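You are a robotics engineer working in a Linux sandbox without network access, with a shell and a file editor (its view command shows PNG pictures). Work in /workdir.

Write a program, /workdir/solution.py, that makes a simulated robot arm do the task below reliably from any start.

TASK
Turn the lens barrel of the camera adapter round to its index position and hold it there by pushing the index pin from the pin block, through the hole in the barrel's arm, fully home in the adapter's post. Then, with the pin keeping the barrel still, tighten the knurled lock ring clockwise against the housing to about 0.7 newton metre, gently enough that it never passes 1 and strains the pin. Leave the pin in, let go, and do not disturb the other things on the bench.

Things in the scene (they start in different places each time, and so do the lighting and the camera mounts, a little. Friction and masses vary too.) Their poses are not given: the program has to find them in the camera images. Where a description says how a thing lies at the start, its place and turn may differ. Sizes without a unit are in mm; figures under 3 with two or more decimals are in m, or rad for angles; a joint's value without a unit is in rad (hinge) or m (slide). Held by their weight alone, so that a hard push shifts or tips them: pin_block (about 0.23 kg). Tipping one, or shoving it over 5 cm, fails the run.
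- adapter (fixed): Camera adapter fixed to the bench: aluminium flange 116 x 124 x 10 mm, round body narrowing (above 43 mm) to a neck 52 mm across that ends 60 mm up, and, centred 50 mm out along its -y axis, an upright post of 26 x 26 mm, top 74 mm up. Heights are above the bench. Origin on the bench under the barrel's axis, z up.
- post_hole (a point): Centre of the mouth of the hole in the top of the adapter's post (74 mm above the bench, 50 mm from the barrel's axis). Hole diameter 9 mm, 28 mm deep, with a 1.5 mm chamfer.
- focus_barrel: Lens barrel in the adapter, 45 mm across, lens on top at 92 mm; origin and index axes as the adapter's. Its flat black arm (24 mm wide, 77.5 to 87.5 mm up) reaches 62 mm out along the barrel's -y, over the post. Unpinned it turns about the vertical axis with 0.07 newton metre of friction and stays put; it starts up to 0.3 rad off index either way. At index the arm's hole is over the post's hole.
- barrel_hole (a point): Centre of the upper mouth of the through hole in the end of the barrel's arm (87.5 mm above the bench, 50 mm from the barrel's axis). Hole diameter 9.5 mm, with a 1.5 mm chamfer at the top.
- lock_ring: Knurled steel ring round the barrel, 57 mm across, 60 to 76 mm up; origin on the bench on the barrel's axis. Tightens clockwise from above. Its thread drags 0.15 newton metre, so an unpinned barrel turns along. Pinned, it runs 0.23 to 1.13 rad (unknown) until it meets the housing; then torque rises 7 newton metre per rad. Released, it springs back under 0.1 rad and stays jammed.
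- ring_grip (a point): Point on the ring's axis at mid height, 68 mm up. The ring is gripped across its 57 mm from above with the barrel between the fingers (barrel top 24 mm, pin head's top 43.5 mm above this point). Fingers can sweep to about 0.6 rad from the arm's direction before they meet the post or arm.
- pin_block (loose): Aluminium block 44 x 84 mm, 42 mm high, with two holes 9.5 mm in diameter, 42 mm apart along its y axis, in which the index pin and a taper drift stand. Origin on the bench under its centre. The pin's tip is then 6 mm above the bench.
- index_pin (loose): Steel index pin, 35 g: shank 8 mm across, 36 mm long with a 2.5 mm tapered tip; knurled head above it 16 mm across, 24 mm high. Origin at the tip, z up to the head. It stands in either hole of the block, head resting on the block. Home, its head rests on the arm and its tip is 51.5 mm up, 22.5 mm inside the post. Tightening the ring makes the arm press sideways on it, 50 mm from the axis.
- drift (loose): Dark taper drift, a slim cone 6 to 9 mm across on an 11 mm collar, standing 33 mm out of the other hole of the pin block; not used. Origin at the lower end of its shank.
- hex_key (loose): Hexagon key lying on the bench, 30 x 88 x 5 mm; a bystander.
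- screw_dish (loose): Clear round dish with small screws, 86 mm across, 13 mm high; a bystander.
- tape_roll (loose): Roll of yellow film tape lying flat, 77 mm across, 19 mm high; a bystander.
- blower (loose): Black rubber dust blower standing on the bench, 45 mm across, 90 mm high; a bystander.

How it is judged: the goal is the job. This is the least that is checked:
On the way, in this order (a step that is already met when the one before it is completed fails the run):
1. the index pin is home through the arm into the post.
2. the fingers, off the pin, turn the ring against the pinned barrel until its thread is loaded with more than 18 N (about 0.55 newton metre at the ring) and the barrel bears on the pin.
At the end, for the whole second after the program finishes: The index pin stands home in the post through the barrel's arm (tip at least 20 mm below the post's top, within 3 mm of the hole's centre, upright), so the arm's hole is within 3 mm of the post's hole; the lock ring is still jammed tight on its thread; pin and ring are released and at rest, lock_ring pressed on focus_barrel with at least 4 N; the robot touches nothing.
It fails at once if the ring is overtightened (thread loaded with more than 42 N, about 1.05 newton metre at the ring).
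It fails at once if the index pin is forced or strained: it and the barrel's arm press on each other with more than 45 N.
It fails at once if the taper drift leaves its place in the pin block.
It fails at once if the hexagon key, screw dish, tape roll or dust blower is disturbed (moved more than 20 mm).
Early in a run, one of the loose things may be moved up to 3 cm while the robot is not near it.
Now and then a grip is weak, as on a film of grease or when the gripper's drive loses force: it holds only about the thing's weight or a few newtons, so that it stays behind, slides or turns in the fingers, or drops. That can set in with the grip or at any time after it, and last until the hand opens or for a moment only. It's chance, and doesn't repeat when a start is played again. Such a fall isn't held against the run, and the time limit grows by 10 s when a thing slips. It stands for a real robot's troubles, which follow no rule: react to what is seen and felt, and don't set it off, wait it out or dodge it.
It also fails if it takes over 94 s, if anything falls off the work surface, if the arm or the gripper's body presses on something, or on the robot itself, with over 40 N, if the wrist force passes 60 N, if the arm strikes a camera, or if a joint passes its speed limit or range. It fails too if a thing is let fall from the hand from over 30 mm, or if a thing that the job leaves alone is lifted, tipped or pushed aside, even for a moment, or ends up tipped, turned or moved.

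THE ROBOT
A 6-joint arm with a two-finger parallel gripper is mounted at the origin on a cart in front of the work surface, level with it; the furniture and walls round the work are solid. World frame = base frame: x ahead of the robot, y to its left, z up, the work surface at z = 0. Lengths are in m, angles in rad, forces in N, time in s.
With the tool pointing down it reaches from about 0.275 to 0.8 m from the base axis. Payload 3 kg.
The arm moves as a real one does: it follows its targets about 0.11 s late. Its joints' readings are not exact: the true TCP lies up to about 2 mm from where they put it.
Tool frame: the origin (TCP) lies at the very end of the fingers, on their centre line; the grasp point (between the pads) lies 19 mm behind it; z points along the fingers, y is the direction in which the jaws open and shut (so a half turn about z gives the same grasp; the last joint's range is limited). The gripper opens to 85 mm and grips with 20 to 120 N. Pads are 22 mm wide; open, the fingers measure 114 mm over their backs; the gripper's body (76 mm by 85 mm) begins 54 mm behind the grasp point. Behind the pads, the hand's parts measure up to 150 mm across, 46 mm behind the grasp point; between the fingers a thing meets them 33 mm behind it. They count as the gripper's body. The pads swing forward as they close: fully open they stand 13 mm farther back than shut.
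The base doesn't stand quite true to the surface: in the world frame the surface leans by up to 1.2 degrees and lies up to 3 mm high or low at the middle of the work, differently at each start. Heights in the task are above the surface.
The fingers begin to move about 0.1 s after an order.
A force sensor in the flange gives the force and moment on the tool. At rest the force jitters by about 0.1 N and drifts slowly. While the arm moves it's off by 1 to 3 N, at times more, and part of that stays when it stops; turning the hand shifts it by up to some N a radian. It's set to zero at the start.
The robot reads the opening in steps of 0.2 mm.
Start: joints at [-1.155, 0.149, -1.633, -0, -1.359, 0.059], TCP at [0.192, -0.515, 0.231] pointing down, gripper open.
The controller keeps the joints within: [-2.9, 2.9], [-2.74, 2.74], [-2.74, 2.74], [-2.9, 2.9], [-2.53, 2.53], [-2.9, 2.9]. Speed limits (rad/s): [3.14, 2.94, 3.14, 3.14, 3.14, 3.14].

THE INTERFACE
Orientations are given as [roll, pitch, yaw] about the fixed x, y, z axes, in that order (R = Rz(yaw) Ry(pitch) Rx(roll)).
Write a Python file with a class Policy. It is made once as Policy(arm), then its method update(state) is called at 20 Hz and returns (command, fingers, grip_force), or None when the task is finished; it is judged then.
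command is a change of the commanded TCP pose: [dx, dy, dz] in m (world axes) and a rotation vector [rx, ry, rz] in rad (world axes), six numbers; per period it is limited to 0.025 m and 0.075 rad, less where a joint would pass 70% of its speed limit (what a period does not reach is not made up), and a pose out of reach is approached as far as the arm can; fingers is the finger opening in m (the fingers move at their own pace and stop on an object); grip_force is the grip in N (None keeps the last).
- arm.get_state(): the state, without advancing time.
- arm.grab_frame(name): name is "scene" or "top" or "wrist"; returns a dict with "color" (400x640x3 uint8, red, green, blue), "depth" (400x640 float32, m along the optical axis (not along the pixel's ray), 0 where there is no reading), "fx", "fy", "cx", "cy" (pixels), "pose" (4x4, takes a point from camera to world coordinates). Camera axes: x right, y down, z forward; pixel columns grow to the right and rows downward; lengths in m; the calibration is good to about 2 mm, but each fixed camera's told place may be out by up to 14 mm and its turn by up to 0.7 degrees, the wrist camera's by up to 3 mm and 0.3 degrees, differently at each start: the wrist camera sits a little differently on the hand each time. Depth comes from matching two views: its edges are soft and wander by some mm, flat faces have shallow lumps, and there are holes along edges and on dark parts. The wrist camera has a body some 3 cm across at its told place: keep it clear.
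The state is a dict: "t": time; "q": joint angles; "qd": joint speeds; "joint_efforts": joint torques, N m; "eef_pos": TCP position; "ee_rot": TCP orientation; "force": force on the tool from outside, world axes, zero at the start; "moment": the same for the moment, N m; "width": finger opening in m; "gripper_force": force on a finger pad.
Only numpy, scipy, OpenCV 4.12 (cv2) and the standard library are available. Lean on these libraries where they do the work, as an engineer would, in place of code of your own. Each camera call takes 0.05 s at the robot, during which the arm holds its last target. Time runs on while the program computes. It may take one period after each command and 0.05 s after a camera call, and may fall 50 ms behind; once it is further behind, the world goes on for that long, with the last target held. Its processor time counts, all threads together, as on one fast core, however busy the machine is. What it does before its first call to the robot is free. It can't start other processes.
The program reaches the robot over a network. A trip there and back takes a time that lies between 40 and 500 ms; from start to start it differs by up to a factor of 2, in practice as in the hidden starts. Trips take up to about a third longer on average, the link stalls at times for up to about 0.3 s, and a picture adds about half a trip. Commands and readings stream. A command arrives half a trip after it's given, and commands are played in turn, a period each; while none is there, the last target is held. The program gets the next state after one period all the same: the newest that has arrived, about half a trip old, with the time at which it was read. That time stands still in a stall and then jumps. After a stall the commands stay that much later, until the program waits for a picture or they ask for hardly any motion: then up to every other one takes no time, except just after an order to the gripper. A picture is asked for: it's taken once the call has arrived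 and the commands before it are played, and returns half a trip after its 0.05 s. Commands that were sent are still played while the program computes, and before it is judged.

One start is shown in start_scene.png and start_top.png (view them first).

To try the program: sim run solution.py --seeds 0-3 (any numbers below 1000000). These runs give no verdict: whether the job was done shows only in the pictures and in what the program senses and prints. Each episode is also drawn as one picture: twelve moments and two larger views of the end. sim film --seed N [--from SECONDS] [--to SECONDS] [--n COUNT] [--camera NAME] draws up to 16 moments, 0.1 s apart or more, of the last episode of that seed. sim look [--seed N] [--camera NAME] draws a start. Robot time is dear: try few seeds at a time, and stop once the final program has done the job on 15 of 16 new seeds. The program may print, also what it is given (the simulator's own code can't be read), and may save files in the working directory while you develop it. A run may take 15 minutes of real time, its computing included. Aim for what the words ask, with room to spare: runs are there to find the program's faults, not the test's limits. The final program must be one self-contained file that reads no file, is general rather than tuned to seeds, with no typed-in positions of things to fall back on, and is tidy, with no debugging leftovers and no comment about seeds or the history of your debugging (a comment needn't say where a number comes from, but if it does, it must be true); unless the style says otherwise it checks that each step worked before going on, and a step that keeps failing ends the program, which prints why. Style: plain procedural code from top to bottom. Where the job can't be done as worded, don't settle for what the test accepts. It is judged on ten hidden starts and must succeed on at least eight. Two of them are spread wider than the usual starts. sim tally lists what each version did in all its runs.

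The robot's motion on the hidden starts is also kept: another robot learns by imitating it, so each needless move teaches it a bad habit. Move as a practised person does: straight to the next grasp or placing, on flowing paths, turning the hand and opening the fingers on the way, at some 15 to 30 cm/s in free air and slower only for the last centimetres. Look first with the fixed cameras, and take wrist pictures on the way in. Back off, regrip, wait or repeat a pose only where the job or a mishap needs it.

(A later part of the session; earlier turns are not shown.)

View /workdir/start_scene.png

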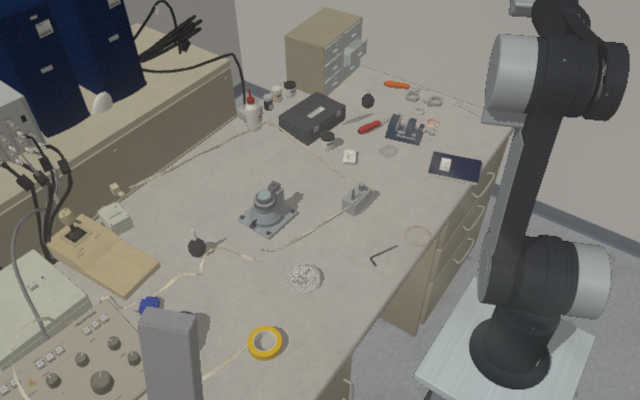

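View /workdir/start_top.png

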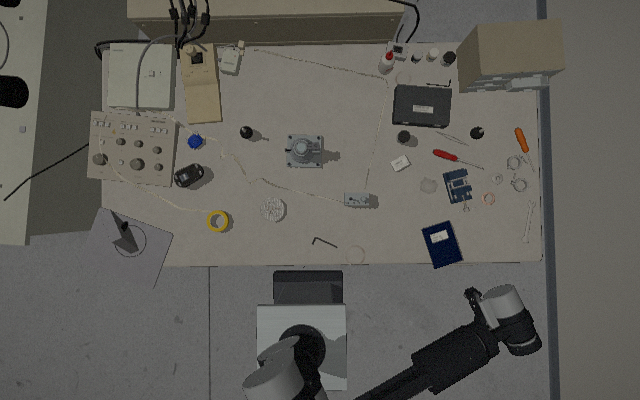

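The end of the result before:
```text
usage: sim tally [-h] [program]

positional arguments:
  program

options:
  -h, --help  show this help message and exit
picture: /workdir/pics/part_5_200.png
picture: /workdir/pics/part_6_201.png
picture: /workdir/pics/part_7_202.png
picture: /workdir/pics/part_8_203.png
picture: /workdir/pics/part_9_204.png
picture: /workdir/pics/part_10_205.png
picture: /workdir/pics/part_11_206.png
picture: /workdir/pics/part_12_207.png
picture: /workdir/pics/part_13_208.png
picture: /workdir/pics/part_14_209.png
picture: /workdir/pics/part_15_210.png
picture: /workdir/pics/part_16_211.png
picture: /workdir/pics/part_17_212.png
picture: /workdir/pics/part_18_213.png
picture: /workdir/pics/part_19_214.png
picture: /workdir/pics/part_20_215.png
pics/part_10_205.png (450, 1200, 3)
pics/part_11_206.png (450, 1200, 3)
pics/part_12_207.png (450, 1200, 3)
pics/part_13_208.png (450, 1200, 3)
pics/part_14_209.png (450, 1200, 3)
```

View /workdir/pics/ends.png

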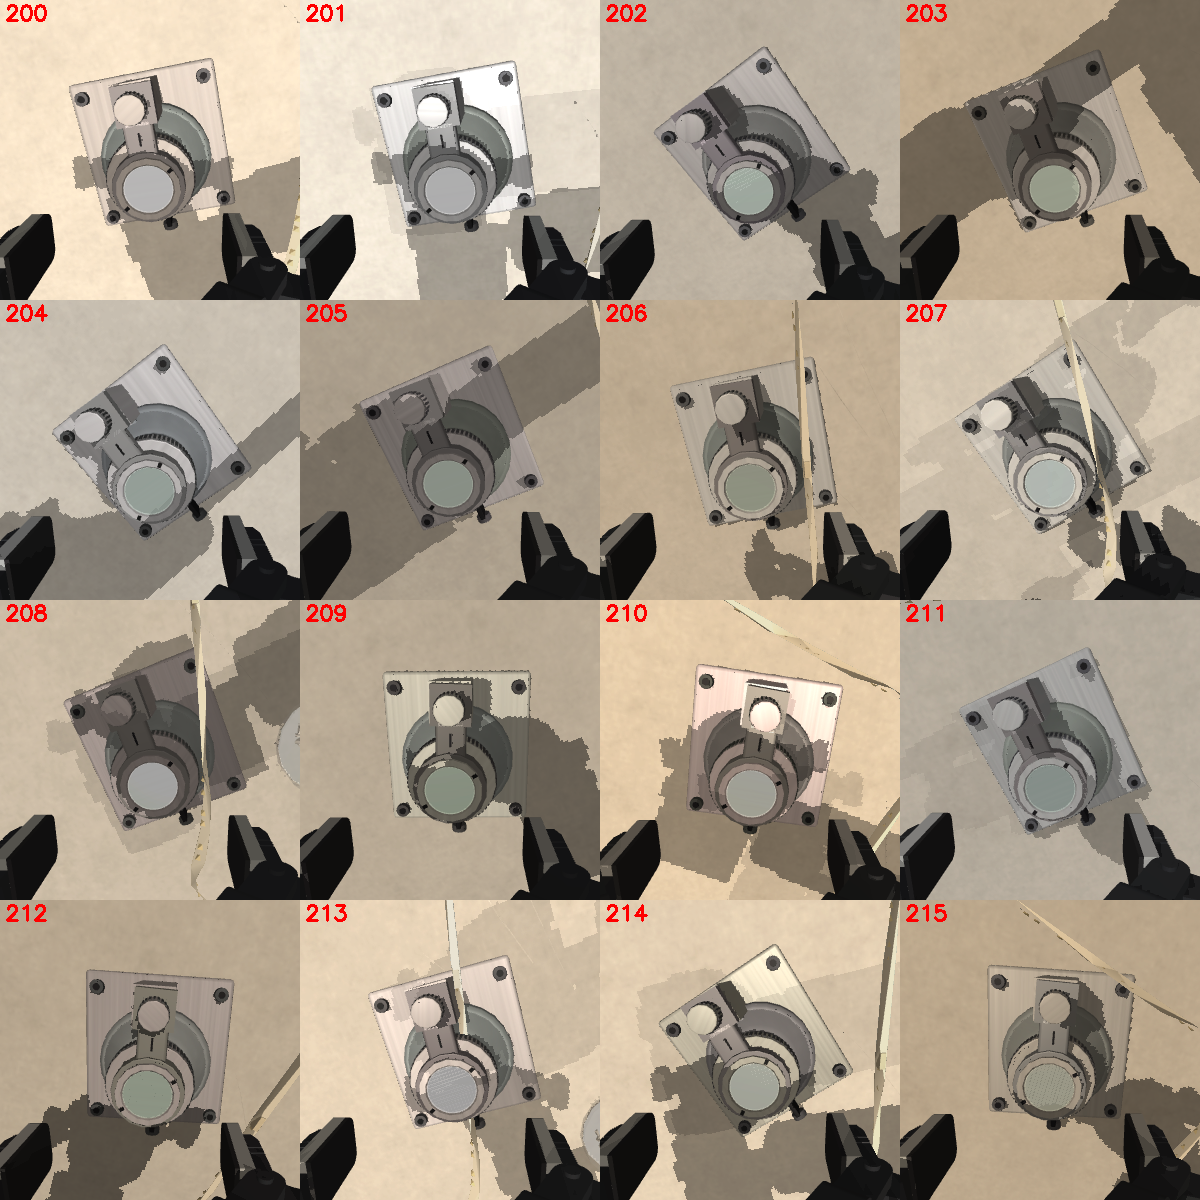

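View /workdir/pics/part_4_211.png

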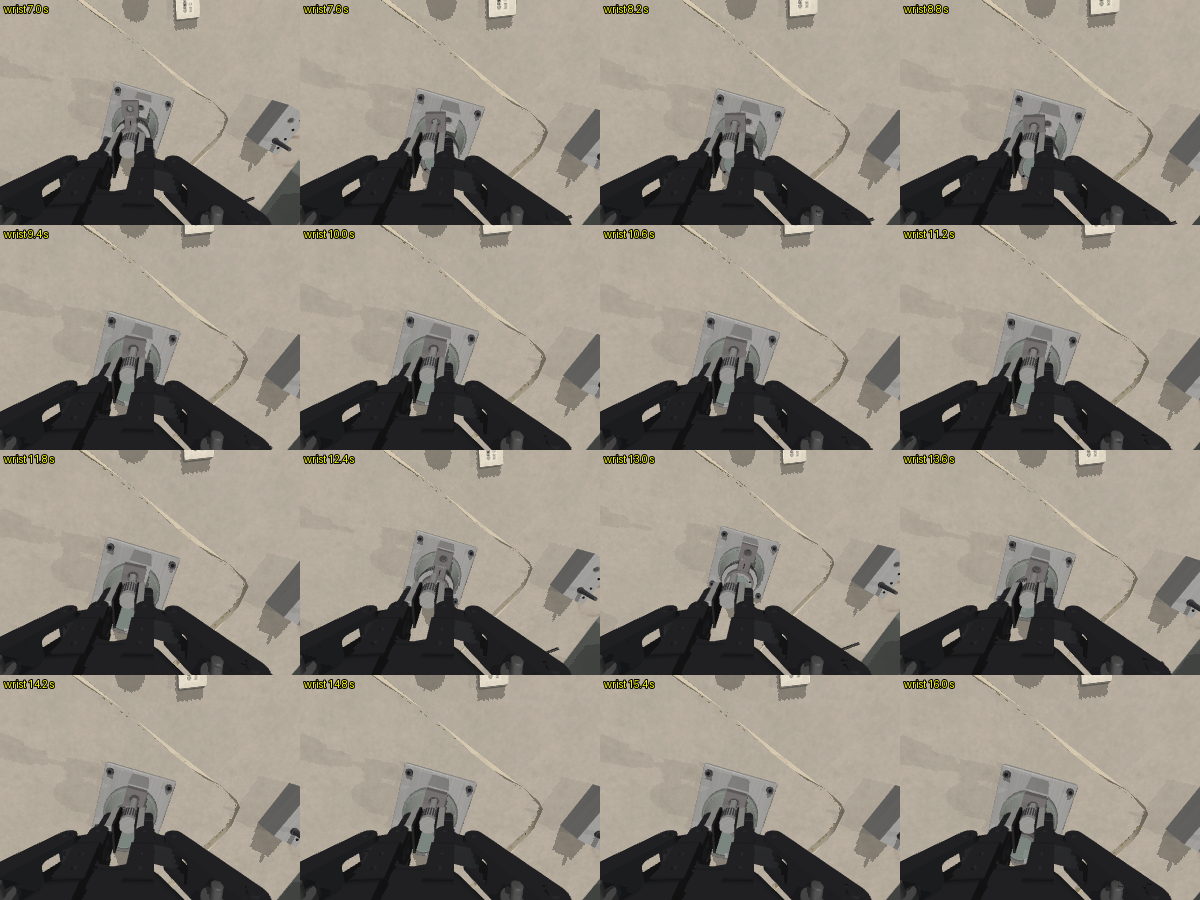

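```bash
cd /workdir && python3 - <<'E'
import cv2,numpy as np,glob
ims=[]
for k,s in enumerate(range(200,216)):
    im=cv2.imread(f'pics/part_{k+5}_{s}.png')
    a,b=cv2.cvtColor(im[:,:600],6),cv2.cvtColor(im[:,600:],6)
    c=np.dstack([a,a,b])[110:320,150:480]
    c=cv2.resize(c,None,fx=1.5,fy=1.5,interpolation=cv2.INTER_CUBIC)
    cv2.putText(c,str(s),(5,20),0,0.7,(0,255,0),2); ims.append(c)
cv2.imwrite('pics/diff.png',np.vstack([np.hstack(ims[i:i+4]) for i in range(0,16,4)]))
E
```

View /workdir/pics/diff.png

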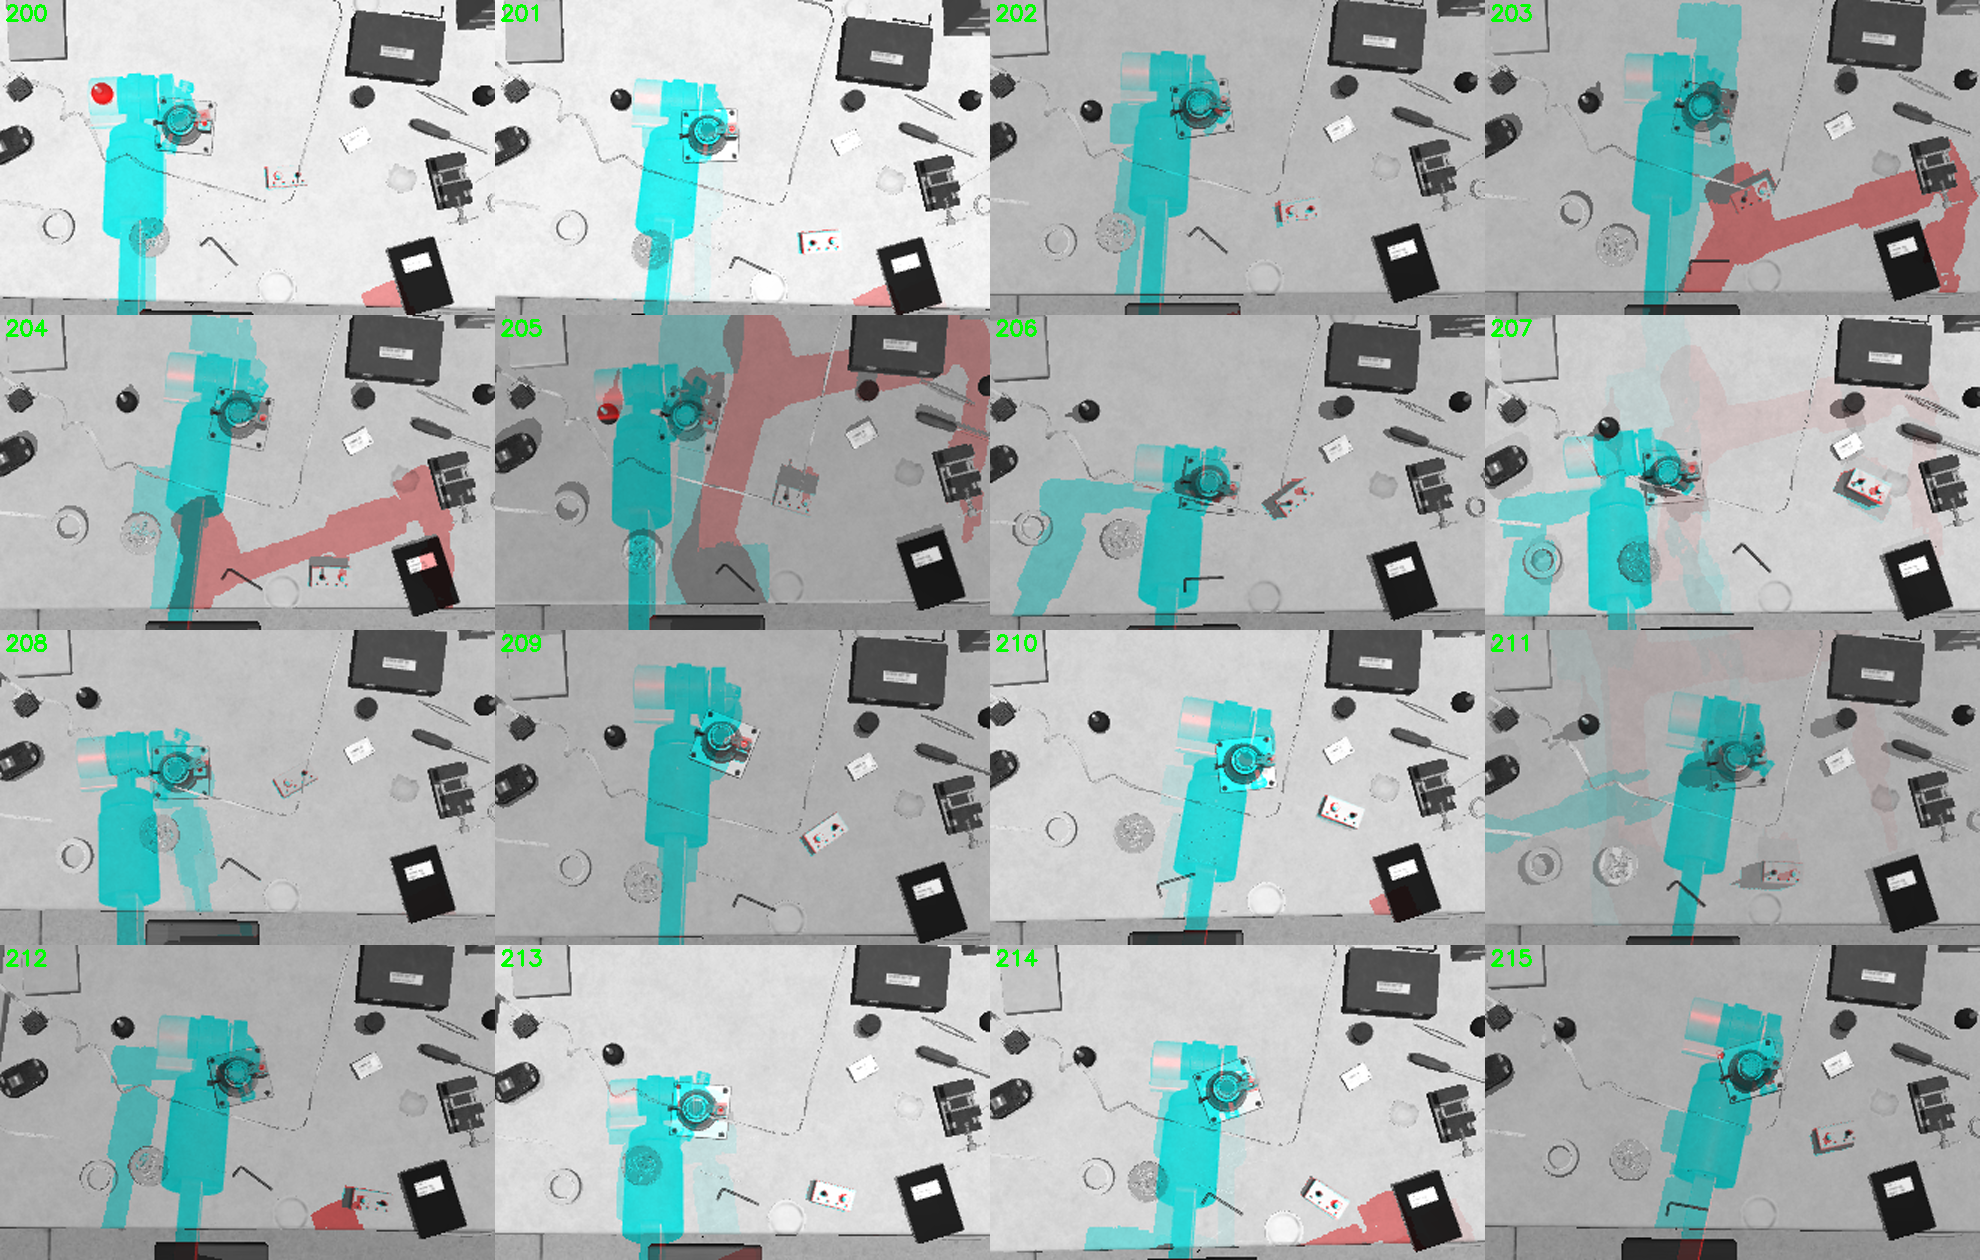

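```bash
cd /workdir && python3 - <<'E'
import pickle,numpy as np
from scipy.spatial.transform import Rotation as R
np.set_printoptions(precision=1,suppress=True,linewidth=200)
for n in (13,15,18):
    L=pickle.load(open(f'data/r{n}.pkl','rb'))['log']
    i=[k for k,l in enumerate(L) if 'close' in l[2]][0]
    p0=L[i][1]; f0=L[i-8][0]['force']
    print(n,p0*1000)
    for st,p,tag,op in L[i-8:i+36]:
        print('%.2f'%st['t'],(p[:3]-p0[:3])*1000,(st['eef_pos']-p0[:3])*1000,st['force']-f0,'%.1f %.0f'%(st['width']*1000,st['gripper_force']),np.degrees(st['ee_rot']),tag[-20:])
E
sim film --seed 201 --from 3.6 --to 5.6 --n 16 --camera wrist
```

```text
13 [  529.9  -274.6    41.1    14.2     2.7 -1669. ]
3.58 [ 0.  -0.3 17.7] [11.7 15.2 71. ] [0. 0. 0.] 36.1 0 [-180.     0.2  -97.8] p_standing_pin/glide
3.61 [ 0.  -0.2 13.8] [10.6 13.5 66.5] [0.9 0.8 1.1] 36.1 0 [-180.     0.2  -97.5] p_standing_pin/glide
3.67 [ 0.  -0.1 10. ] [ 8.4  9.8 56.4] [0.4 1.4 2. ] 36.1 0 [180.    0.3 -96.9] p_standing_pin/glide
3.73 [ 0.  -0.1  6.5] [ 6.2  6.  45.7] [0.5 1.2 1.6] 36.1 0 [179.9   0.4 -96.3] p_standing_pin/glide
3.77 [ 0.  -0.1  3.6] [ 4.9  4.1 39.3] [0.8 0.9 1.6] 36.1 0 [179.9   0.5 -96. ] p_standing_pin/glide
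3.83 [ 0.  -0.   1.5] [ 3.1  2.  31. ] [0.6 0.2 0.9] 36.1 0 [179.8   0.6 -95.8] p_standing_pin/glide
3.88 [ 0.  -0.   0.3] [ 1.9  0.9 25. ] [0.4 0.7 1.2] 36.1 0 [179.8   0.7 -95.7] p_standing_pin/glide
3.92 [0. 0. 0.] [ 1.3  0.4 21.6] [0.4 1.1 1.7] 36.1 0 [179.8   0.7 -95.6] p_standing_pin/glide
3.98 [0. 0. 0.] [ 0.8 -0.1 15.9] [0.4 1.2 0.5] 36.1 0 [179.8   0.7 -95.6] nding_pin/close/hold
4.03 [0. 0. 0.] [ 0.7 -0.2 12.2] [0.5 0.  1.3] 36.1 0 [179.8   0.7 -95.6] nding_pin/close/hold
4.08 [0. 0. 0.] [ 0.7 -0.3  8.8] [0.5 1.2 1.1] 36.1 0 [179.8   0.8 -95.6] nding_pin/close/hold
4.11 [0. 0. 0.] [ 0.6 -0.3  7.2] [0.6 0.6 0.9] 36.1 0 [179.8   0.8 -95.6] nding_pin/close/hold
4.11 [0. 0. 0.] [ 0.6 -0.3  7.2] [0.6 0.6 0.9] 36.1 0 [179.8   0.8 -95.6] nding_pin/close/hold
4.22 [0. 0. 0.] [ 0.2 -0.1  1.8] [0.7 1.4 0.9] 36.1 0 [179.8   0.8 -95.6] nding_pin/close/hold
4.28 [0. 0. 0.] [ 0.1 -0.1  0.8] [1.2 1.4 2.2] 36.1 0 [179.7   0.8 -95.6] nding_pin/close/hold
4.33 [0. 0. 0.] [ 0.1 -0.1  0.6] [1.  1.  1.6] 33.5 0 [179.7   0.8 -95.6] nding_pin/close/hold
4.38 [0. 0. 0.] [ 0.1 -0.2  0.6] [1.4 0.9 1.8] 26.4 0 [179.8   0.8 -95.6] nding_pin/close/hold
4.42 [0. 0. 0.] [ 0.2 -0.2  0.6] [1.6 0.8 2. ] 20.3 0 [179.8   0.8 -95.6] nding_pin/close/hold
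4.47 [ 0.  -0.   0.8] [ 0.2 -0.3  0.7] [1.1 0.9 9.1] 14.3 40 [179.8   0.8 -95.6] insert_pin/glide
4.53 [ 0.  -0.   2.9] [ 0.2 -0.3  0.7] [1.1 0.9 8.5] 14.3 40 [179.8   0.8 -95.6] insert_pin/glide
4.58 [ 0.  -0.1  6.4] [ 0.2 -0.3  0.7] [1.2 0.8 8.7] 14.3 40 [179.8   0.8 -95.6] insert_pin/glide
4.60 [ 0.  -0.2 10.9] [ 0.2 -0.3  0.7] [1.2 0.9 8.7] 14.3 40 [179.8   0.8 -95.6] insert_pin/glide
4.67 [ 0.  -0.2 16.1] [ 0.2 -0.3  0.7] [1.2 0.9 8.8] 14.3 40 [179.8   0.8 -95.6] insert_pin/glide
4.72 [ 0.1 -0.3 21.6] [ 0.2 -0.3  0.7] [0.9 0.9 8.9] 14.3 40 [179.8   0.8 -95.6] insert_pin/glide
4.78 [ 0.1 -0.4 26.9] [ 0.2 -0.3  0.7] [1.3 0.8 8.7] 14.3 40 [179.8   0.8 -95.6] insert_pin/glide
4.83 [ 0.1 -0.5 33.1] [ 0.2 -0.3  0.7] [1.1 0.7 8.6] 14.3 40 [179.8   0.8 -95.6] insert_pin/glide
4.87 [ 0.1 -0.6 40.5] [ 0.2 -0.3  0.7] [1.  1.  8.8] 14.3 40 [179.8   0.8 -95.6] insert_pin/glide
4.93 [ 0.1 -0.7 48.5] [ 0.2 -0.3  0.7] [1.4 0.9 9.2] 14.3 40 [179.8   0.8 -95.6] insert_pin/glide
4.98 [ 0.2 -0.8 56.5] [ 0.2 -0.3  0.7] [3.  0.1 5.4] 14.3 40 [179.8   0.8 -95.6] insert_pin/glide
5.03 [ 0.2 -0.9 64.4] [-0.8  0.2  1.7] [ 1.5 -0.2  0.3] 14.3 39 [179.6   0.8 -95.6] insert_pin/glide
5.08 [ 0.2 -1.  72.6] [-2.7  1.1  4.5] [ 0.5  0.8 -0.2] 14.3 39 [179.3   1.  -95.6] insert_pin/glide
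5.13 [ 0.2 -1.1 80.7] [-4.2  1.8  9.1] [-0.   1.5  0.2] 14.3 39 [179.1   1.  -95.6] insert_pin/glide
5.18 [ 0.6 -0.6 88.4] [-4.1  1.8 15.5] [0.7 1.1 0.2] 14.3 39 [179.1   1.  -95.6] insert_pin/glide
5.22 [ 1.9  1.9 95.3] [-3.4  1.5 20.4] [0.5 0.7 0.7] 14.3 39 [179.2   1.  -95.6] insert_pin/glide
5.28 [  4.2   6.2 100.9] [-2.1  0.8 29.9] [-0.5  1.7  0.6] 14.3 39 [179.4   0.9 -95.6] insert_pin/glide
5.33 [  7.4  12.3 104.9] [-1.2 -0.  39.9] [0.7 0.9 0.7] 14.3 39 [179.6   0.9 -95.6] insert_pin/glide
5.38 [ 11.3  19.9 107.2] [-0.7 -0.5 47.2] [0.3 1.3 0.3] 14.3 39 [179.6   0.9 -95.6] insert_pin/glide
5.43 [ 16.   29.1 108.6] [-0.2 -0.9 57.3] [-0.3  1.3  0.8] 14.3 39 [179.7   0.8 -95.6] insert_pin/glide
5.48 [ 21.4  39.5 110.1] [ 0.  -1.1 65.8] [0.3 1.  0.5] 14.3 39 [179.8   0.8 -95.6] insert_pin/glide
5.53 [ 27.3  50.9 111.9] [ 0.2 -1.2 74.1] [0.7 1.9 0.4] 14.3 39 [179.8   0.8 -95.6] insert_pin/glide
5.57 [ 33.7  63.2 113.8] [ 0.3 -1.3 79.6] [ 0.4  1.2 -0. ] 14.3 39 [179.8   0.8 -95.6] insert_pin/glide
5.63 [ 40.3  76.  115.7] [ 0.5 -1.3 89.8] [ 0.4 -0.4  0.6] 14.3 39 [179.8   0.8 -95.9] insert_pin/glide
5.67 [ 47.   89.2 117.7] [ 1.1 -0.7 95.5] [0.1 0.2 1.8] 14.3 39 [179.8   0.8 -96.2] insert_pin/glide
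5.72 [ 53.8 102.3 119.7] [  2.9   2.4 101.2] [ 0.2 -0.5  1.3] 14.3 39 [179.9   0.8 -96.6] insert_pin/glide
15 [  527.5  -236.2    43.4     5.5    -6.8 -1472.6]
3.78 [-0.1 -0.1 18.2] [ 5.  14.  58.7] [0. 0. 0.] 36.1 0 [-179.5   -0.1  -85.8] p_standing_pin/glide
3.83 [-0.1 -0.1 14.3] [ 4.6 10.7 52. ] [-0.8  0.3 -0.4] 36.1 0 [-179.5   -0.1  -85.4] p_standing_pin/glide
3.86 [-0.1 -0.1 10.5] [ 4.3  8.1 46.8] [ 0.3 -0.6 -0. ] 36.1 0 [-179.5   -0.1  -85.1] p_standing_pin/glide
3.92 [-0.  -0.   6.9] [ 3.4  4.  37. ] [ 0.7 -0.7 -0.4] 36.1 0 [-179.5   -0.   -84.7] p_standing_pin/glide
3.97 [-0.  -0.   3.9] [ 2.7  2.2 31.3] [-0.9  0.1  0.5] 36.1 0 [-179.5    0.1  -84.5] p_standing_pin/glide
4.03 [-0.  -0.   1.7] [ 1.7  0.7 24.3] [-0.8 -0.7 -1.5] 36.1 0 [-179.5    0.1  -84.4] p_standing_pin/glide
4.08 [-0.  -0.   0.4] [ 1.1  0.1 19.5] [-1.2  0.1 -1. ] 36.1 0 [-179.6    0.2  -84.4] p_standing_pin/glide
4.12 [0. 0. 0.] [ 0.8 -0.2 15.3] [0.3 0.1 0.4] 36.1 0 [-179.6    0.2  -84.3] p_standing_pin/glide
4.17 [0. 0. 0.] [ 0.7 -0.2 12.2] [ 0.5 -0.1  0.1] 36.1 0 [-179.6    0.2  -84.3] nding_pin/close/hold
4.22 [0. 0. 0.] [ 0.7 -0.2  8.3] [0.2 0.3 1. ] 36.1 0 [-179.6    0.2  -84.3] nding_pin/close/hold
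4.28 [0. 0. 0.] [ 0.6 -0.2  5.3] [-0.8  0.4  0.1] 36.1 0 [-179.6    0.2  -84.3] nding_pin/close/hold
4.32 [0. 0. 0.] [ 0.4 -0.2  3.3] [-0.7 -0.  -0.7] 36.1 0 [-179.6    0.2  -84.3] nding_pin/close/hold
4.38 [0. 0. 0.] [ 0.2 -0.1  1.4] [-0.5  0.3  0.2] 36.1 0 [-179.6    0.3  -84.3] nding_pin/close/hold
4.42 [0. 0. 0.] [ 0.1 -0.1  0.8] [-0.6  0.2 -0. ] 36.1 0 [-179.6    0.3  -84.3] nding_pin/close/hold
4.47 [0. 0. 0.] [ 0.1 -0.2  0.6] [-0.6  0.  -0.2] 30.1 0 [-179.6    0.3  -84.4] nding_pin/close/hold
4.53 [0. 0. 0.] [ 0.2 -0.2  0.6] [-0.1  0.2 -0.2] 22.7 0 [-179.6    0.3  -84.4] nding_pin/close/hold
4.57 [0. 0. 0.] [ 0.2 -0.3  0.6] [0.4 0.1 0. ] 16.4 0 [-179.6    0.3  -84.4] nding_pin/close/hold
4.62 [-0.  -0.   0.8] [ 0.3 -0.3  0.7] [-0.4  0.5  6.3] 14.3 40 [-179.6    0.3  -84.4] insert_pin/glide
4.67 [-0.  -0.   2.9] [ 0.3 -0.3  0.7] [-0.4  0.5  7.1] 14.3 40 [-179.6    0.3  -84.4] insert_pin/glide
4.73 [-0.  -0.   6.4] [ 0.3 -0.3  0.7] [-0.1  0.3  6.8] 14.3 40 [-179.6    0.3  -84.4] insert_pin/glide
4.78 [-0.1 -0.1 10.9] [ 0.3 -0.3  0.7] [-0.3  0.3  6.7] 14.3 40 [-179.6    0.3  -84.4] insert_pin/glide
4.82 [-0.1 -0.1 16.1] [ 0.3 -0.3  0.7] [0.  0.3 6.8] 14.3 40 [-179.6    0.3  -84.4] insert_pin/glide
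4.88 [-0.1 -0.1 21.6] [ 0.3 -0.3  0.7] [-0.4  0.5  7. ] 14.3 40 [-179.6    0.3  -84.4] insert_pin/glide
4.92 [-0.2 -0.1 26.9] [ 0.3 -0.3  0.7] [-0.3  0.5  6.7] 14.3 40 [-179.6    0.3  -84.4] insert_pin/glide
4.97 [-0.2 -0.2 33.1] [ 0.3 -0.3  0.7] [0.  0.3 6.5] 14.3 40 [-179.6    0.3  -84.4] insert_pin/glide
5.03 [-0.3 -0.2 40.5] [-0.4 -0.1  1.3] [-0.2 -0.7 -1.6] 14.3 39 [-179.7    0.3  -84.4] insert_pin/glide
5.08 [-0.3 -0.3 48.5] [-2.1  0.6  3.6] [-0.1 -0.7 -0.9] 14.3 39 [-179.9    0.4  -84.4] insert_pin/glide
5.12 [-0.4 -0.3 56.5] [-4.1  1.4  7.7] [-0.4 -0.5 -2.3] 14.3 39 [179.9   0.6 -84.4] insert_pin/glide
5.17 [-0.4 -0.4 64.2] [-4.7  1.7 13.4] [ 0.1  0.3 -1.6] 14.3 39 [179.8   0.6 -84.4] insert_pin/glide
5.22 [-0.5 -0.4 72.3] [-3.9  1.4 20.6] [-0.6  0.9 -2. ] 14.3 39 [179.9   0.5 -84.3] insert_pin/glide
5.28 [-0.5 -0.4 80.3] [-2.8  1.  28.5] [-0.2 -0.5 -1.7] 14.3 39 [-179.9    0.5  -84.3] insert_pin/glide
5.32 [-0.2  0.3 87.7] [-2.   0.7 35.5] [-0.2  0.4 -1.2] 14.3 39 [-179.8    0.4  -84.3] insert_pin/glide
5.38 [ 1.1  2.5 94.1] [-1.1  0.2 47.1] [-0.9  0.6 -1. ] 14.3 39 [-179.7    0.4  -84.3] insert_pin/glide
5.42 [ 3.3  6.2 99.1] [-0.8 -0.2 54.4] [ 0.3  0.4 -0.3] 14.3 39 [-179.6    0.3  -84.4] insert_pin/glide
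5.47 [  6.3  11.4 102.4] [-0.7 -0.5 61.4] [ 0.4  0.3 -1. ] 14.3 39 [-179.6    0.3  -84.4] insert_pin/glide
5.51 [ 10.1  18.  103.9] [-0.6 -0.7 68.4] [ 0.2 -0.6 -1. ] 14.3 39 [-179.6    0.3  -84.4] insert_pin/glide
5.58 [ 14.7  25.8 104.9] [-0.5 -0.7 79.2] [ 0.8  0.1 -0.9] 14.3 39 [-179.6    0.3  -84.4] insert_pin/glide
5.61 [ 19.9  34.9 106. ] [-0.4 -0.7 84.3] [ 0.   0.7 -0.9] 14.3 39 [-179.5    0.3  -84.4] insert_pin/glide
5.61 [ 25.8  45.  107.3] [-0.4 -0.7 84.3] [ 0.   0.7 -0.9] 14.3 39 [-179.5    0.3  -84.4] insert_pin/glide
5.61 [ 32.2  56.  108.7] [-0.4 -0.7 84.3] [ 0.   0.7 -0.9] 14.3 39 [-179.5    0.3  -84.4] insert_pin/glide
5.61 [ 39.1  67.9 110.2] [-0.4 -0.7 84.3] [ 0.   0.7 -0.9] 14.3 39 [-179.5    0.3  -84.4] insert_pin/glide
5.61 [ 46.4  80.4 111.8] [-0.4 -0.7 84.3] [ 0.   0.7 -0.9] 14.3 39 [-179.5    0.3  -84.4] insert_pin/glide
5.87 [ 54.   93.4 113.4] [  8.9  13.5 105. ] [0.4 1.  0.8] 14.3 39 [-179.4    0.3  -83.9] insert_pin/glide
5.92 [ 61.7 106.7 115.1] [  9.7  15.8 105.1] [-0.3  0.4 -0.4] 14.3 39 [-179.5    0.3  -83.8] insert_pin/glide
18 [  492.4  -423.1    53.2    -0.8     8.7 -1472.6]
3.02 [ 0.1  0.  15.8] [11.4 19.9 61.7] [0. 0. 0.] 36.1 0 [-180.    -0.   -86.6] p_standing_pin/glide
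3.08 [ 0.1  0.  11.9] [ 8.9 14.6 54.2] [-0.  -0.9  0.5] 36.1 0 [179.9  -0.  -86. ] p_standing_pin/glide
3.12 [0.1 0.  8.2] [ 7.4 10.9 49.1] [-0.3 -0.6 -0.4] 36.1 0 [179.8  -0.1 -85.6] p_standing_pin/glide
3.18 [0. 0. 5.] [ 5.6  6.1 41.3] [-1.  -0.4 -0.5] 36.1 0 [179.8  -0.1 -85.1] p_standing_pin/glide
3.23 [0.  0.  2.4] [ 4.1  2.9 34.5] [ 0.4 -1.6 -0.1] 36.1 0 [179.7  -0.1 -84.8] p_standing_pin/glide
3.28 [0.  0.  0.7] [ 2.5  0.9 28. ] [ 0.3 -0.9 -0.8] 36.1 0 [179.7  -0.1 -84.7] p_standing_pin/glide
3.33 [0. 0. 0.] [ 1.5  0.1 23.2] [ 0.3 -0.8  0.3] 36.1 0 [179.6  -0.  -84.6] p_standing_pin/glide
3.37 [0. 0. 0.] [ 0.8 -0.2 19.1] [-0.6 -0.3  0.1] 36.1 0 [179.5   0.  -84.5] p_standing_pin/glide
3.42 [0. 0. 0.] [ 0.4 -0.3 14.9] [-0.5 -0.4 -0.4] 36.1 0 [179.5   0.  -84.4] nding_pin/close/hold
3.48 [0. 0. 0.] [ 0.4 -0.4 10.8] [-0.6  0.5 -0. ] 36.1 0 [179.5   0.  -84.4] nding_pin/close/hold
3.52 [0. 0. 0.] [ 0.4 -0.4  7.5] [-0.6 -0.3 -0.2] 36.1 0 [179.5  -0.  -84.4] nding_pin/close/hold
3.58 [0. 0. 0.] [ 0.3 -0.3  4.4] [-0.3 -0.1  0.3] 36.1 0 [179.5  -0.  -84.4] nding_pin/close/hold
3.62 [0. 0. 0.] [ 0.2 -0.3  2.6] [-0.3 -0.4 -0.5] 36.1 0 [179.5   0.  -84.4] nding_pin/close/hold
3.67 [0. 0. 0.] [ 0.1 -0.2  1.2] [-0.   0.5  0.2] 36.1 0 [179.5   0.  -84.4] nding_pin/close/hold
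3.73 [0. 0. 0.] [ 0.  -0.2  0.7] [-0.2  0.3 -0.2] 33.5 0 [179.5   0.  -84.4] nding_pin/close/hold
3.77 [0. 0. 0.] [ 0.1 -0.2  0.6] [ 0.1 -0.  -0.2] 26.4 0 [179.5   0.  -84.4] nding_pin/close/hold
3.83 [0. 0. 0.] [ 0.1 -0.3  0.6] [-0.1  0.1 -0.1] 17.7 0 [179.5   0.  -84.4] nding_pin/close/hold
3.88 [0.  0.  0.8] [ 0.2 -0.3  0.7] [-0.2  0.1  7.1] 14.1 39 [179.5  -0.  -84.4] insert_pin/glide
3.92 [0.  0.  2.9] [ 0.2 -0.3  0.7] [-0.2  0.3  6. ] 14.1 39 [179.5  -0.  -84.4] insert_pin/glide
3.98 [0.1 0.  6.4] [ 0.2 -0.3  0.7] [-0.1  0.1  5.7] 14.1 39 [179.5  -0.  -84.4] insert_pin/glide
4.03 [ 0.1  0.  10.9] [ 0.2 -0.3  0.7] [-0.2  0.3  5.7] 14.1 39 [179.5  -0.  -84.4] insert_pin/glide
4.08 [ 0.1  0.  16.1] [ 0.2 -0.3  0.7] [-0.2 -0.   5.5] 14.1 39 [179.5  -0.  -84.4] insert_pin/glide
4.11 [ 0.2  0.  21.6] [ 0.2 -0.3  0.7] [-0.2  0.3  5.6] 14.1 39 [179.5  -0.  -84.4] insert_pin/glide
4.18 [ 0.2  0.  26.9] [ 0.2 -0.3  0.7] [-0.1  0.2  5.5] 14.1 39 [179.5  -0.  -84.4] insert_pin/glide
4.23 [ 0.3  0.  32.7] [ 0.2 -0.3  0.7] [-0.1  0.1  5.5] 14.1 39 [179.5  -0.  -84.4] insert_pin/glide
4.26 [ 0.3  0.  39.6] [ 0.2 -0.3  0.7] [-0.2  0.4  5.6] 14.1 39 [179.5  -0.  -84.4] insert_pin/glide
4.33 [ 0.4  0.  47.2] [-0.9  0.5  1.4] [ 0.5 -0.7 -0.7] 14.1 39 [179.3   0.1 -84.4] insert_pin/glide
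4.38 [ 0.5  0.  54.8] [-2.4  1.6  3.4] [ 1.1 -1.  -1.3] 14.1 39 [179.1   0.3 -84.4] insert_pin/glide
4.43 [ 0.5  0.1 62. ] [-3.8  2.7  8.8] [-0.5 -1.  -2.1] 14.1 39 [179.    0.5 -84.4] insert_pin/glide
4.47 [ 0.6  0.1 69.4] [-3.6  2.5 14.4] [ 0.1 -1.1 -1.4] 14.1 39 [179.    0.5 -84.4] insert_pin/glide
4.53 [ 0.7  0.2 76.6] [-2.4  1.6 23.5] [-0.2 -0.2 -1.9] 14.1 39 [179.1   0.3 -84.4] insert_pin/glide
4.58 [ 1.2  1.4 83. ] [-1.4  0.8 31.7] [-0.6  0.3 -1.7] 14.1 39 [179.3   0.2 -84.4] insert_pin/glide
4.63 [ 2.2  4.  88.2] [-0.8  0.3 40.1] [ 0.1 -0.4 -1.2] 14.1 39 [179.3   0.1 -84.4] insert_pin/glide
4.68 [ 3.8  8.  91.7] [-0.2 -0.1 48.5] [-0.1 -0.5 -1.5] 14.1 39 [179.4   0.1 -84.4] insert_pin/glide
4.72 [ 5.8 13.4 93.4] [ 0.  -0.3 55.3] [ 1.3 -0.2 -0.6] 14.1 39 [179.5   0.  -84.4] insert_pin/glide
4.76 [ 8.2 20.  94.2] [ 0.2 -0.4 60.6] [ 0.9 -1.  -0.3] 14.1 39 [179.5   0.  -84.4] insert_pin/glide
4.83 [11.1 27.8 95.1] [ 0.3 -0.6 72. ] [-0.6 -0.7 -1.1] 14.1 39 [179.5  -0.  -84.4] insert_pin/glide
4.86 [14.5 36.7 96.2] [ 0.3 -0.6 75.6] [-0.3 -0.8 -1.4] 14.1 39 [179.5  -0.  -84.4] insert_pin/glide
4.93 [18.2 46.8 97.4] [-0.  -0.1 84.9] [-1.2 -1.  -0.6] 14.1 39 [179.5  -0.  -84.5] insert_pin/glide
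4.97 [22.3 57.8 98.8] [ 0.3  1.4 88.9] [-0.8 -1.1 -0.7] 14.1 39 [179.5  -0.1 -84.6] insert_pin/glide
5.03 [ 26.7  69.6 100.2] [ 2.8  5.3 93.6] [-0.8 -0.6 -1. ] 14.1 39 [179.6  -0.2 -84.7] insert_pin/glide
5.07 [ 31.5  82.3 101.7] [ 5.4  8.2 96.2] [-0.7 -1.5  0.2] 14.1 39 [179.8  -0.3 -84.6] insert_pin/glide
5.11 [ 36.4  95.5 103.4] [ 8.6 13.3 98.4] [ 0.5 -0.6 -0.1] 14.1 39 [179.9  -0.4 -84.6] insert_pin/glide
5.18 [ 41.6 109.3 105. ] [13.4 26.2 99.4] [ 0.2 -0.9 -0.2] 14.1 39 [179.8  -0.3 -84.4] insert_pin/glide
picture: /workdir/pics/part_21_201.png
```

```bash
cd /workdir && python3 - <<'E'
import pickle,numpy as np
np.set_printoptions(precision=1,suppress=True,linewidth=200)
for n in (13,18):
    L=pickle.load(open(f'data/r{n}.pkl','rb'))['log']
    i=[k for k,l in enumerate(L) if 'insert_pin' in l[2]][0]
    s0=L[i][0]
    for st,p,tag,op in L[i+6:i+26]:
        print('%.2f'%st['t'],(st['eef_pos']-s0['eef_pos'])*1000,(np.array(st['q'])-s0['q'])*1000,np.array(st['joint_efforts'])-s0['joint_efforts'])
    print()
# every upward start from rest: radial stray versus start speed
import glob
for n in range(0,21):
    L=pickle.load(open(f'data/r{n}.pkl','rb'))['log']
    P=np.array([l[1][:3] for l in L]); E=np.array([l[0]['eef_pos'] for l in L])
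    v=np.r_[0,np.diff(P[:,2])]
    for i in range(3,len(L)-30):
        if v[i]>1e-5 and (abs(v[i-2:i])<1e-6).all() and P[i+8,2]-P[i,2]>0.003 and np.linalg.norm((P[i+6]-P[i])[:2])<0.002:
            r=P[i,:2]/np.linalg.norm(P[i,:2]); j=np.arange(i,i+30); 
            top=np.argmax(E[j,2]-P[i-1,2]>0.03) or 29
            j=j[:top]
            d=(E[j,:2]-P[i-1,:2])@r
            print(n,L[i][2][-28:],'r=%.2f z=%.3f'%(np.linalg.norm(P[i,:2]),P[i,2]),'cmd rise',(P[[i+1,i+3,i+7],2]-P[i-1,2])*1000,'stray %.1f at rise %.1f'%(d.min()*1000,(E[j[d.argmin()],2]-P[i-1,2])*1000))
E
```

```text
4.78 [-0. -0. -0.] [-0.  0. -0.  0.  0.  0.] [-0.1 -0.1 -0.1  0.   0.   0. ]
4.83 [-0. -0. -0.] [-0.  0. -0.  0.  0.  0.] [-0.1 -2.8  0.3  0.  -0.2  0. ]
4.87 [-0. -0. -0.] [-0.  0. -0.  0.  0.  0.] [-0.2 -8.3  1.1  0.  -0.8 -0. ]
4.93 [-0. -0. -0.] [-0.  0. -0.  0.  0.  0.] [ -0.4 -29.6   4.4  -0.   -3.2  -0. ]
4.98 [-0.1  0.   0. ] [-0.  -0.1 -0.   0.  -0.2  0. ] [ -0.6 -49.5   8.5  -0.   -5.8   0. ]
5.03 [-1.1  0.5  1. ] [-0.  -1.7 -0.1  0.  -4.8  0. ] [ -0.9 -61.9  14.9  -0.1  -6.3   0. ]
5.08 [-3.   1.4  3.8] [ -0.   -6.4  -0.1   0.  -14.8   0. ] [ -1.3 -61.3  23.4  -0.1  -5.5   0.1]
5.13 [-4.5  2.1  8.4] [ -0.  -13.6   0.4   0.  -26.5   0. ] [ -1.8 -55.6  28.4  -0.2  -4.8   0.1]
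5.18 [-4.4  2.1 14.8] [ -0.  -22.2   3.3   0.  -37.5   0. ] [ -2.3 -51.4  27.3  -0.3  -4.8   0.1]
5.22 [-3.7  1.8 19.8] [ -0.  -28.3   6.3   0.  -44.7   0. ] [ -2.7 -50.4  26.   -0.4  -5.    0.1]
5.28 [-2.3  1.1 29.2] [ -0.2 -39.4  12.7   0.  -58.8   0. ] [ -1.3 -49.8  25.   -0.5  -5.2   0.2]
5.33 [-1.5  0.3 39.2] [ -0.9 -50.9  19.7   0.  -74.7   0. ] [  0.2 -48.2  24.4  -0.7  -5.1   0.2]
5.38 [-1.  -0.2 46.5] [ -1.3 -59.1  24.9   0.  -86.7   0. ] [  0.3 -46.3  24.2  -0.8  -5.1   0.3]
5.43 [-0.5 -0.6 56.6] [  -1.6  -70.4   32.4    0.  -104.     0. ] [  0.2 -44.9  24.3  -1.   -5.1   0.4]
5.48 [-0.2 -0.8 65.1] [  -1.8  -79.6   38.9    0.  -119.     0. ] [  0.1 -44.5  24.7  -1.2  -5.1   0.4]
5.53 [-0.  -0.9 73.5] [  -1.9  -88.4   45.6    0.  -134.1    0. ] [  1.6 -43.5  24.7  -1.4  -5.    0.6]
5.57 [ 0.1 -1.  78.9] [  -1.9  -93.9   50.2    0.  -144.1    0. ] [  6.8 -42.3  24.4  -1.5  -4.8   1.1]
5.63 [ 0.3 -1.  89.2] [  -1.9 -104.    59.2    0.  -162.7    4.7] [ 28.  -39.4  23.4  -1.7  -4.6   1.6]
5.67 [ 0.8 -0.4 94.8] [  -0.5 -109.4   64.4    0.  -172.8   12. ] [ 35.4 -37.1  22.6  -1.9  -4.4   1.7]
5.72 [  2.7   2.7 100.5] [   5.4 -114.6   69.8    0.  -182.9   24.6] [ 37.  -34.3  21.8  -2.   -4.2   1.7]

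4.18 [ 0. -0.  0.] [-0. -0.  0.  0. -0.  0.] [  0.1 -12.8   2.3   0.   -1.3  -0. ]
4.23 [ 0. -0.  0.] [-0. -0.  0.  0. -0. -0.] [  0.1 -29.3   5.6   0.   -3.4  -0. ]
4.26 [0. 0. 0.] [ 0. -0.  0.  0. -0. -0.] [  0.2 -39.9   7.9   0.   -4.9   0. ]
4.33 [-1.1  0.8  0.8] [-0.  -1.2 -0.1  0.  -4.9  0. ] [  0.4 -61.6  17.8   0.   -6.4  -0. ]
4.38 [-2.5  1.9  2.8] [ -0.   -4.3  -0.1   0.  -12.9  -0. ] [  0.6 -62.6  25.9   0.1  -5.6  -0. ]
4.43 [-3.9  3.   8.2] [ -0.  -11.5   1.4   0.  -26.1  -0. ] [  0.8 -57.1  28.7   0.1  -4.7  -0. ]
4.47 [-3.7  2.8 13.8] [ -0.  -17.9   4.6   0.  -35.    0. ] [  1.  -52.8  26.9   0.1  -4.7  -0. ]
4.53 [-2.5  1.9 22.8] [ -0.  -27.6  10.8   0.  -47.    0. ] [  1.3 -50.   24.7   0.2  -5.1  -0. ]
4.58 [-1.6  1.2 31.1] [  0.  -36.   16.7   0.  -58.4  -0. ] [  1.6 -49.2  24.3   0.2  -5.1  -0.1]
4.63 [-0.9  0.6 39.5] [  0.  -44.6  22.9   0.  -71.   -0. ] [  2.  -47.7  24.    0.2  -5.1  -0.1]
4.68 [-0.4  0.2 47.9] [  0.  -52.9  29.2   0.  -84.1  -0. ] [  2.4 -45.8  23.7   0.3  -5.   -0.1]
4.72 [-0.1  0.  54.7] [ -0.  -59.6  34.5   0.  -95.2   0. ] [  2.7 -45.   23.8   0.3  -5.   -0.1]
4.76 [ 0.  -0.1 60. ] [   0.   -64.7   38.8    0.  -104.    -0. ] [  3.1 -44.7  23.9   0.4  -4.9  -0.1]
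4.83 [ 0.2 -0.3 71.3] [   0.   -75.3   48.2    0.  -123.4    0. ] [  8.3 -45.2  22.5   0.5  -4.7   0.1]
4.86 [ 0.2 -0.2 74.9] [  -0.   -78.7   51.     0.  -129.5   -0. ] [ 12.8 -45.6  21.4   0.5  -4.6   0.4]
4.93 [-0.2  0.2 84.2] [   0.2  -88.7   56.9    0.  -144.9    1. ] [ 29.9 -45.2  18.6   0.7  -4.3   1.7]
4.97 [ 0.1  1.7 88.2] [   2.4  -94.2   57.7    0.  -151.     5.5] [ 32.1 -44.2  16.9   0.7  -4.1   1.6]
5.03 [ 2.6  5.6 93. ] [   9.5 -101.6   57.7    0.  -156.    13.5] [ 32.3 -45.6   1.2   0.9  -4.    1.6]
5.07 [ 5.2  8.6 95.5] [  15.5 -105.9   57.3    0.  -157.    19.3] [ 32.1 -46.7  -6.5   1.   -4.2   1.6]
5.11 [ 8.4 13.6 97.7] [  24.8 -111.4   54.4    0.  -157.3   27.5] [ 31.8 -47.2  -8.2   1.1  -4.5   1.6]

0 carryglide r=0.53 z=0.051 cmd rise [ 4.2 16.2 54.2] stray -5.5 at rise 17.3
0 releaseglide r=0.70 z=0.092 cmd rise [ 4.1 13.9 28.7] stray -4.8 at rise 2.5
1 carryglide r=0.63 z=0.050 cmd rise [ 4.2 16.2 54.2] stray -4.9 at rise 19.3
1 releaseglide r=0.69 z=0.089 cmd rise [ 4.1 13.9 28.7] stray -4.7 at rise 4.1
2 insert_pin/glide r=0.52 z=0.053 cmd rise [ 2.9 10.9 32.8] stray -4.9 at rise 12.1
3 insert_pin/glide r=0.58 z=0.044 cmd rise [ 2.9 10.9 33.1] stray -4.7 at rise 9.5
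3 leave_pin/glide r=0.62 z=0.092 cmd rise [ 4.  13.6 26.1] stray -5.1 at rise 6.1
4 insert_pin/glide r=0.58 z=0.048 cmd rise [ 2.9 10.9 33.1] stray -5.0 at rise 12.4
5 insert_pin/glide r=0.63 z=0.045 cmd rise [ 2.9 10.9 33.1] stray -4.8 at rise 9.7
6 insert_pin/glide r=0.46 z=0.048 cmd rise [ 2.9 10.9 33.1] stray -4.9 at rise 9.5
6 insert_pin/glide r=0.46 z=0.048 cmd rise [ 2.9 10.9 33.1] stray -4.9 at rise 14.9
6 leave_pin/glide r=0.57 z=0.097 cmd rise [ 4.  13.6 25.9] stray -5.0 at rise 3.8
7 insert_pin/glide r=0.53 z=0.054 cmd rise [ 2.9 10.9 32.7] stray -4.7 at rise 13.0
7 grasp_lying_pin/glide r=0.61 z=0.002 cmd rise [1.8 3.7 3.7] stray -3.2 at rise 15.6
7 grasp_lying_pin/glide r=0.61 z=0.006 cmd rise [ 4.2 16.3 56.4] stray -3.3 at rise 11.9
7 grasp_lying_pin/glide r=0.68 z=0.005 cmd rise [ 2.1  6.5 10.2] stray -2.5 at rise 8.7
7 insert_pin/glide r=0.68 z=0.013 cmd rise [ 2.9 10.9 33.1] stray -0.5 at rise 8.9
7 insert_pin/press r=0.70 z=0.100 cmd rise [4.  5.7 6. ] stray -3.0 at rise 13.4
8 insert_pin/glide r=0.61 z=0.050 cmd rise [ 2.9 10.9 33. ] stray -4.7 at rise 9.6
8 insert_pin/glide r=0.60 z=0.050 cmd rise [ 2.9 10.9 33. ] stray -4.7 at rise 8.8
8 insert_pin/glide r=0.67 z=0.116 cmd rise [ 2.9 10.9 31.8] stray -3.6 at rise 7.1
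9 insert_pin/glide r=0.61 z=0.050 cmd rise [ 2.9 10.9 33. ] stray -4.7 at rise 9.6
9 insert_pin/glide r=0.60 z=0.050 cmd rise [ 2.9 10.9 33. ] stray -4.7 at rise 9.5
9 insert_pin/glide r=0.67 z=0.116 cmd rise [ 2.9 10.9 31.8] stray -3.9 at rise 7.1
10 insert_pin/glide r=0.46 z=0.048 cmd rise [ 2.9 10.9 33.1] stray -4.8 at rise 14.9
10 ing_pin/move_lying_pin/glide r=0.56 z=0.000 cmd rise [ 2.7 10.6 39. ] stray -3.1 at rise 15.5
10 grasp_lying_pin/glide r=0.58 z=0.001 cmd rise [ 4.1 14.8 37.3] stray -4.7 at rise 19.1
10 insert_pin/glide r=0.58 z=0.008 cmd rise [ 2.9 10.9 33.1] stray 0.2 at rise 0.5
11 insert_pin/glide r=0.53 z=0.054 cmd rise [ 2.9 10.9 32.7] stray -4.6 at rise 7.7
11 ing_pin/move_lying_pin/glide r=0.57 z=-0.001 cmd rise [ 2.7 10.6 39. ] stray -1.2 at rise 16.6
11 grasp_lying_pin/glide r=0.44 z=0.003 cmd rise [ 4.1 14.8 37.3] stray -4.9 at rise 14.9
11 insert_pin/glide r=0.43 z=0.015 cmd rise [ 2.9 10.9 33.1] stray -0.9 at rise 0.0
12 insert_pin/glide r=0.52 z=0.051 cmd rise [ 2.9 10.9 33. ] stray -4.8 at rise 12.2
13 insert_pin/glide r=0.60 z=0.042 cmd rise [ 2.9 10.9 33.1] stray -4.6 at rise 9.1
13 leave_pin/glide r=0.62 z=0.090 cmd rise [ 4.  13.6 25.7] stray -4.9 at rise 8.3
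14 insert_pin/glide r=0.57 z=0.049 cmd rise [ 2.9 10.9 33.1] stray -5.0 at rise 14.7
14 leave_pin/glide r=0.66 z=0.098 cmd rise [ 4.  13.6 25.7] stray -5.0 at rise 5.1
15 insert_pin/glide r=0.58 z=0.044 cmd rise [ 2.9 10.9 33.1] stray -5.0 at rise 13.4
15 leave_pin/glide r=0.66 z=0.092 cmd rise [ 4.  13.6 25.8] stray -5.1 at rise 4.0
16 insert_pin/glide r=0.49 z=0.050 cmd rise [ 2.9 10.9 33. ] stray -4.8 at rise 10.2
17 insert_pin/glide r=0.51 z=0.048 cmd rise [ 2.9 10.9 33.1] stray -4.7 at rise 8.1
17 leave_pin/glide r=0.64 z=0.095 cmd rise [ 4.  13.6 25.7] stray -4.8 at rise 3.4
18 insert_pin/glide r=0.65 z=0.054 cmd rise [ 2.9 10.9 32.7] stray -4.6 at rise 8.8
19 insert_pin/glide r=0.64 z=0.048 cmd rise [ 2.9 10.9 33.1] stray -4.8 at rise 9.4
19 leave_pin/glide r=0.69 z=0.096 cmd rise [ 4.  13.6 26. ] stray -4.7 at rise 2.2
20 insert_pin/glide r=0.65 z=0.050 cmd rise [ 2.9 10.9 33.1] stray -4.6 at rise 9.4
20 leave_pin/glide r=0.69 z=0.093 cmd rise [ 4.  13.6 25.8] stray -4.9 at rise 8.1
```

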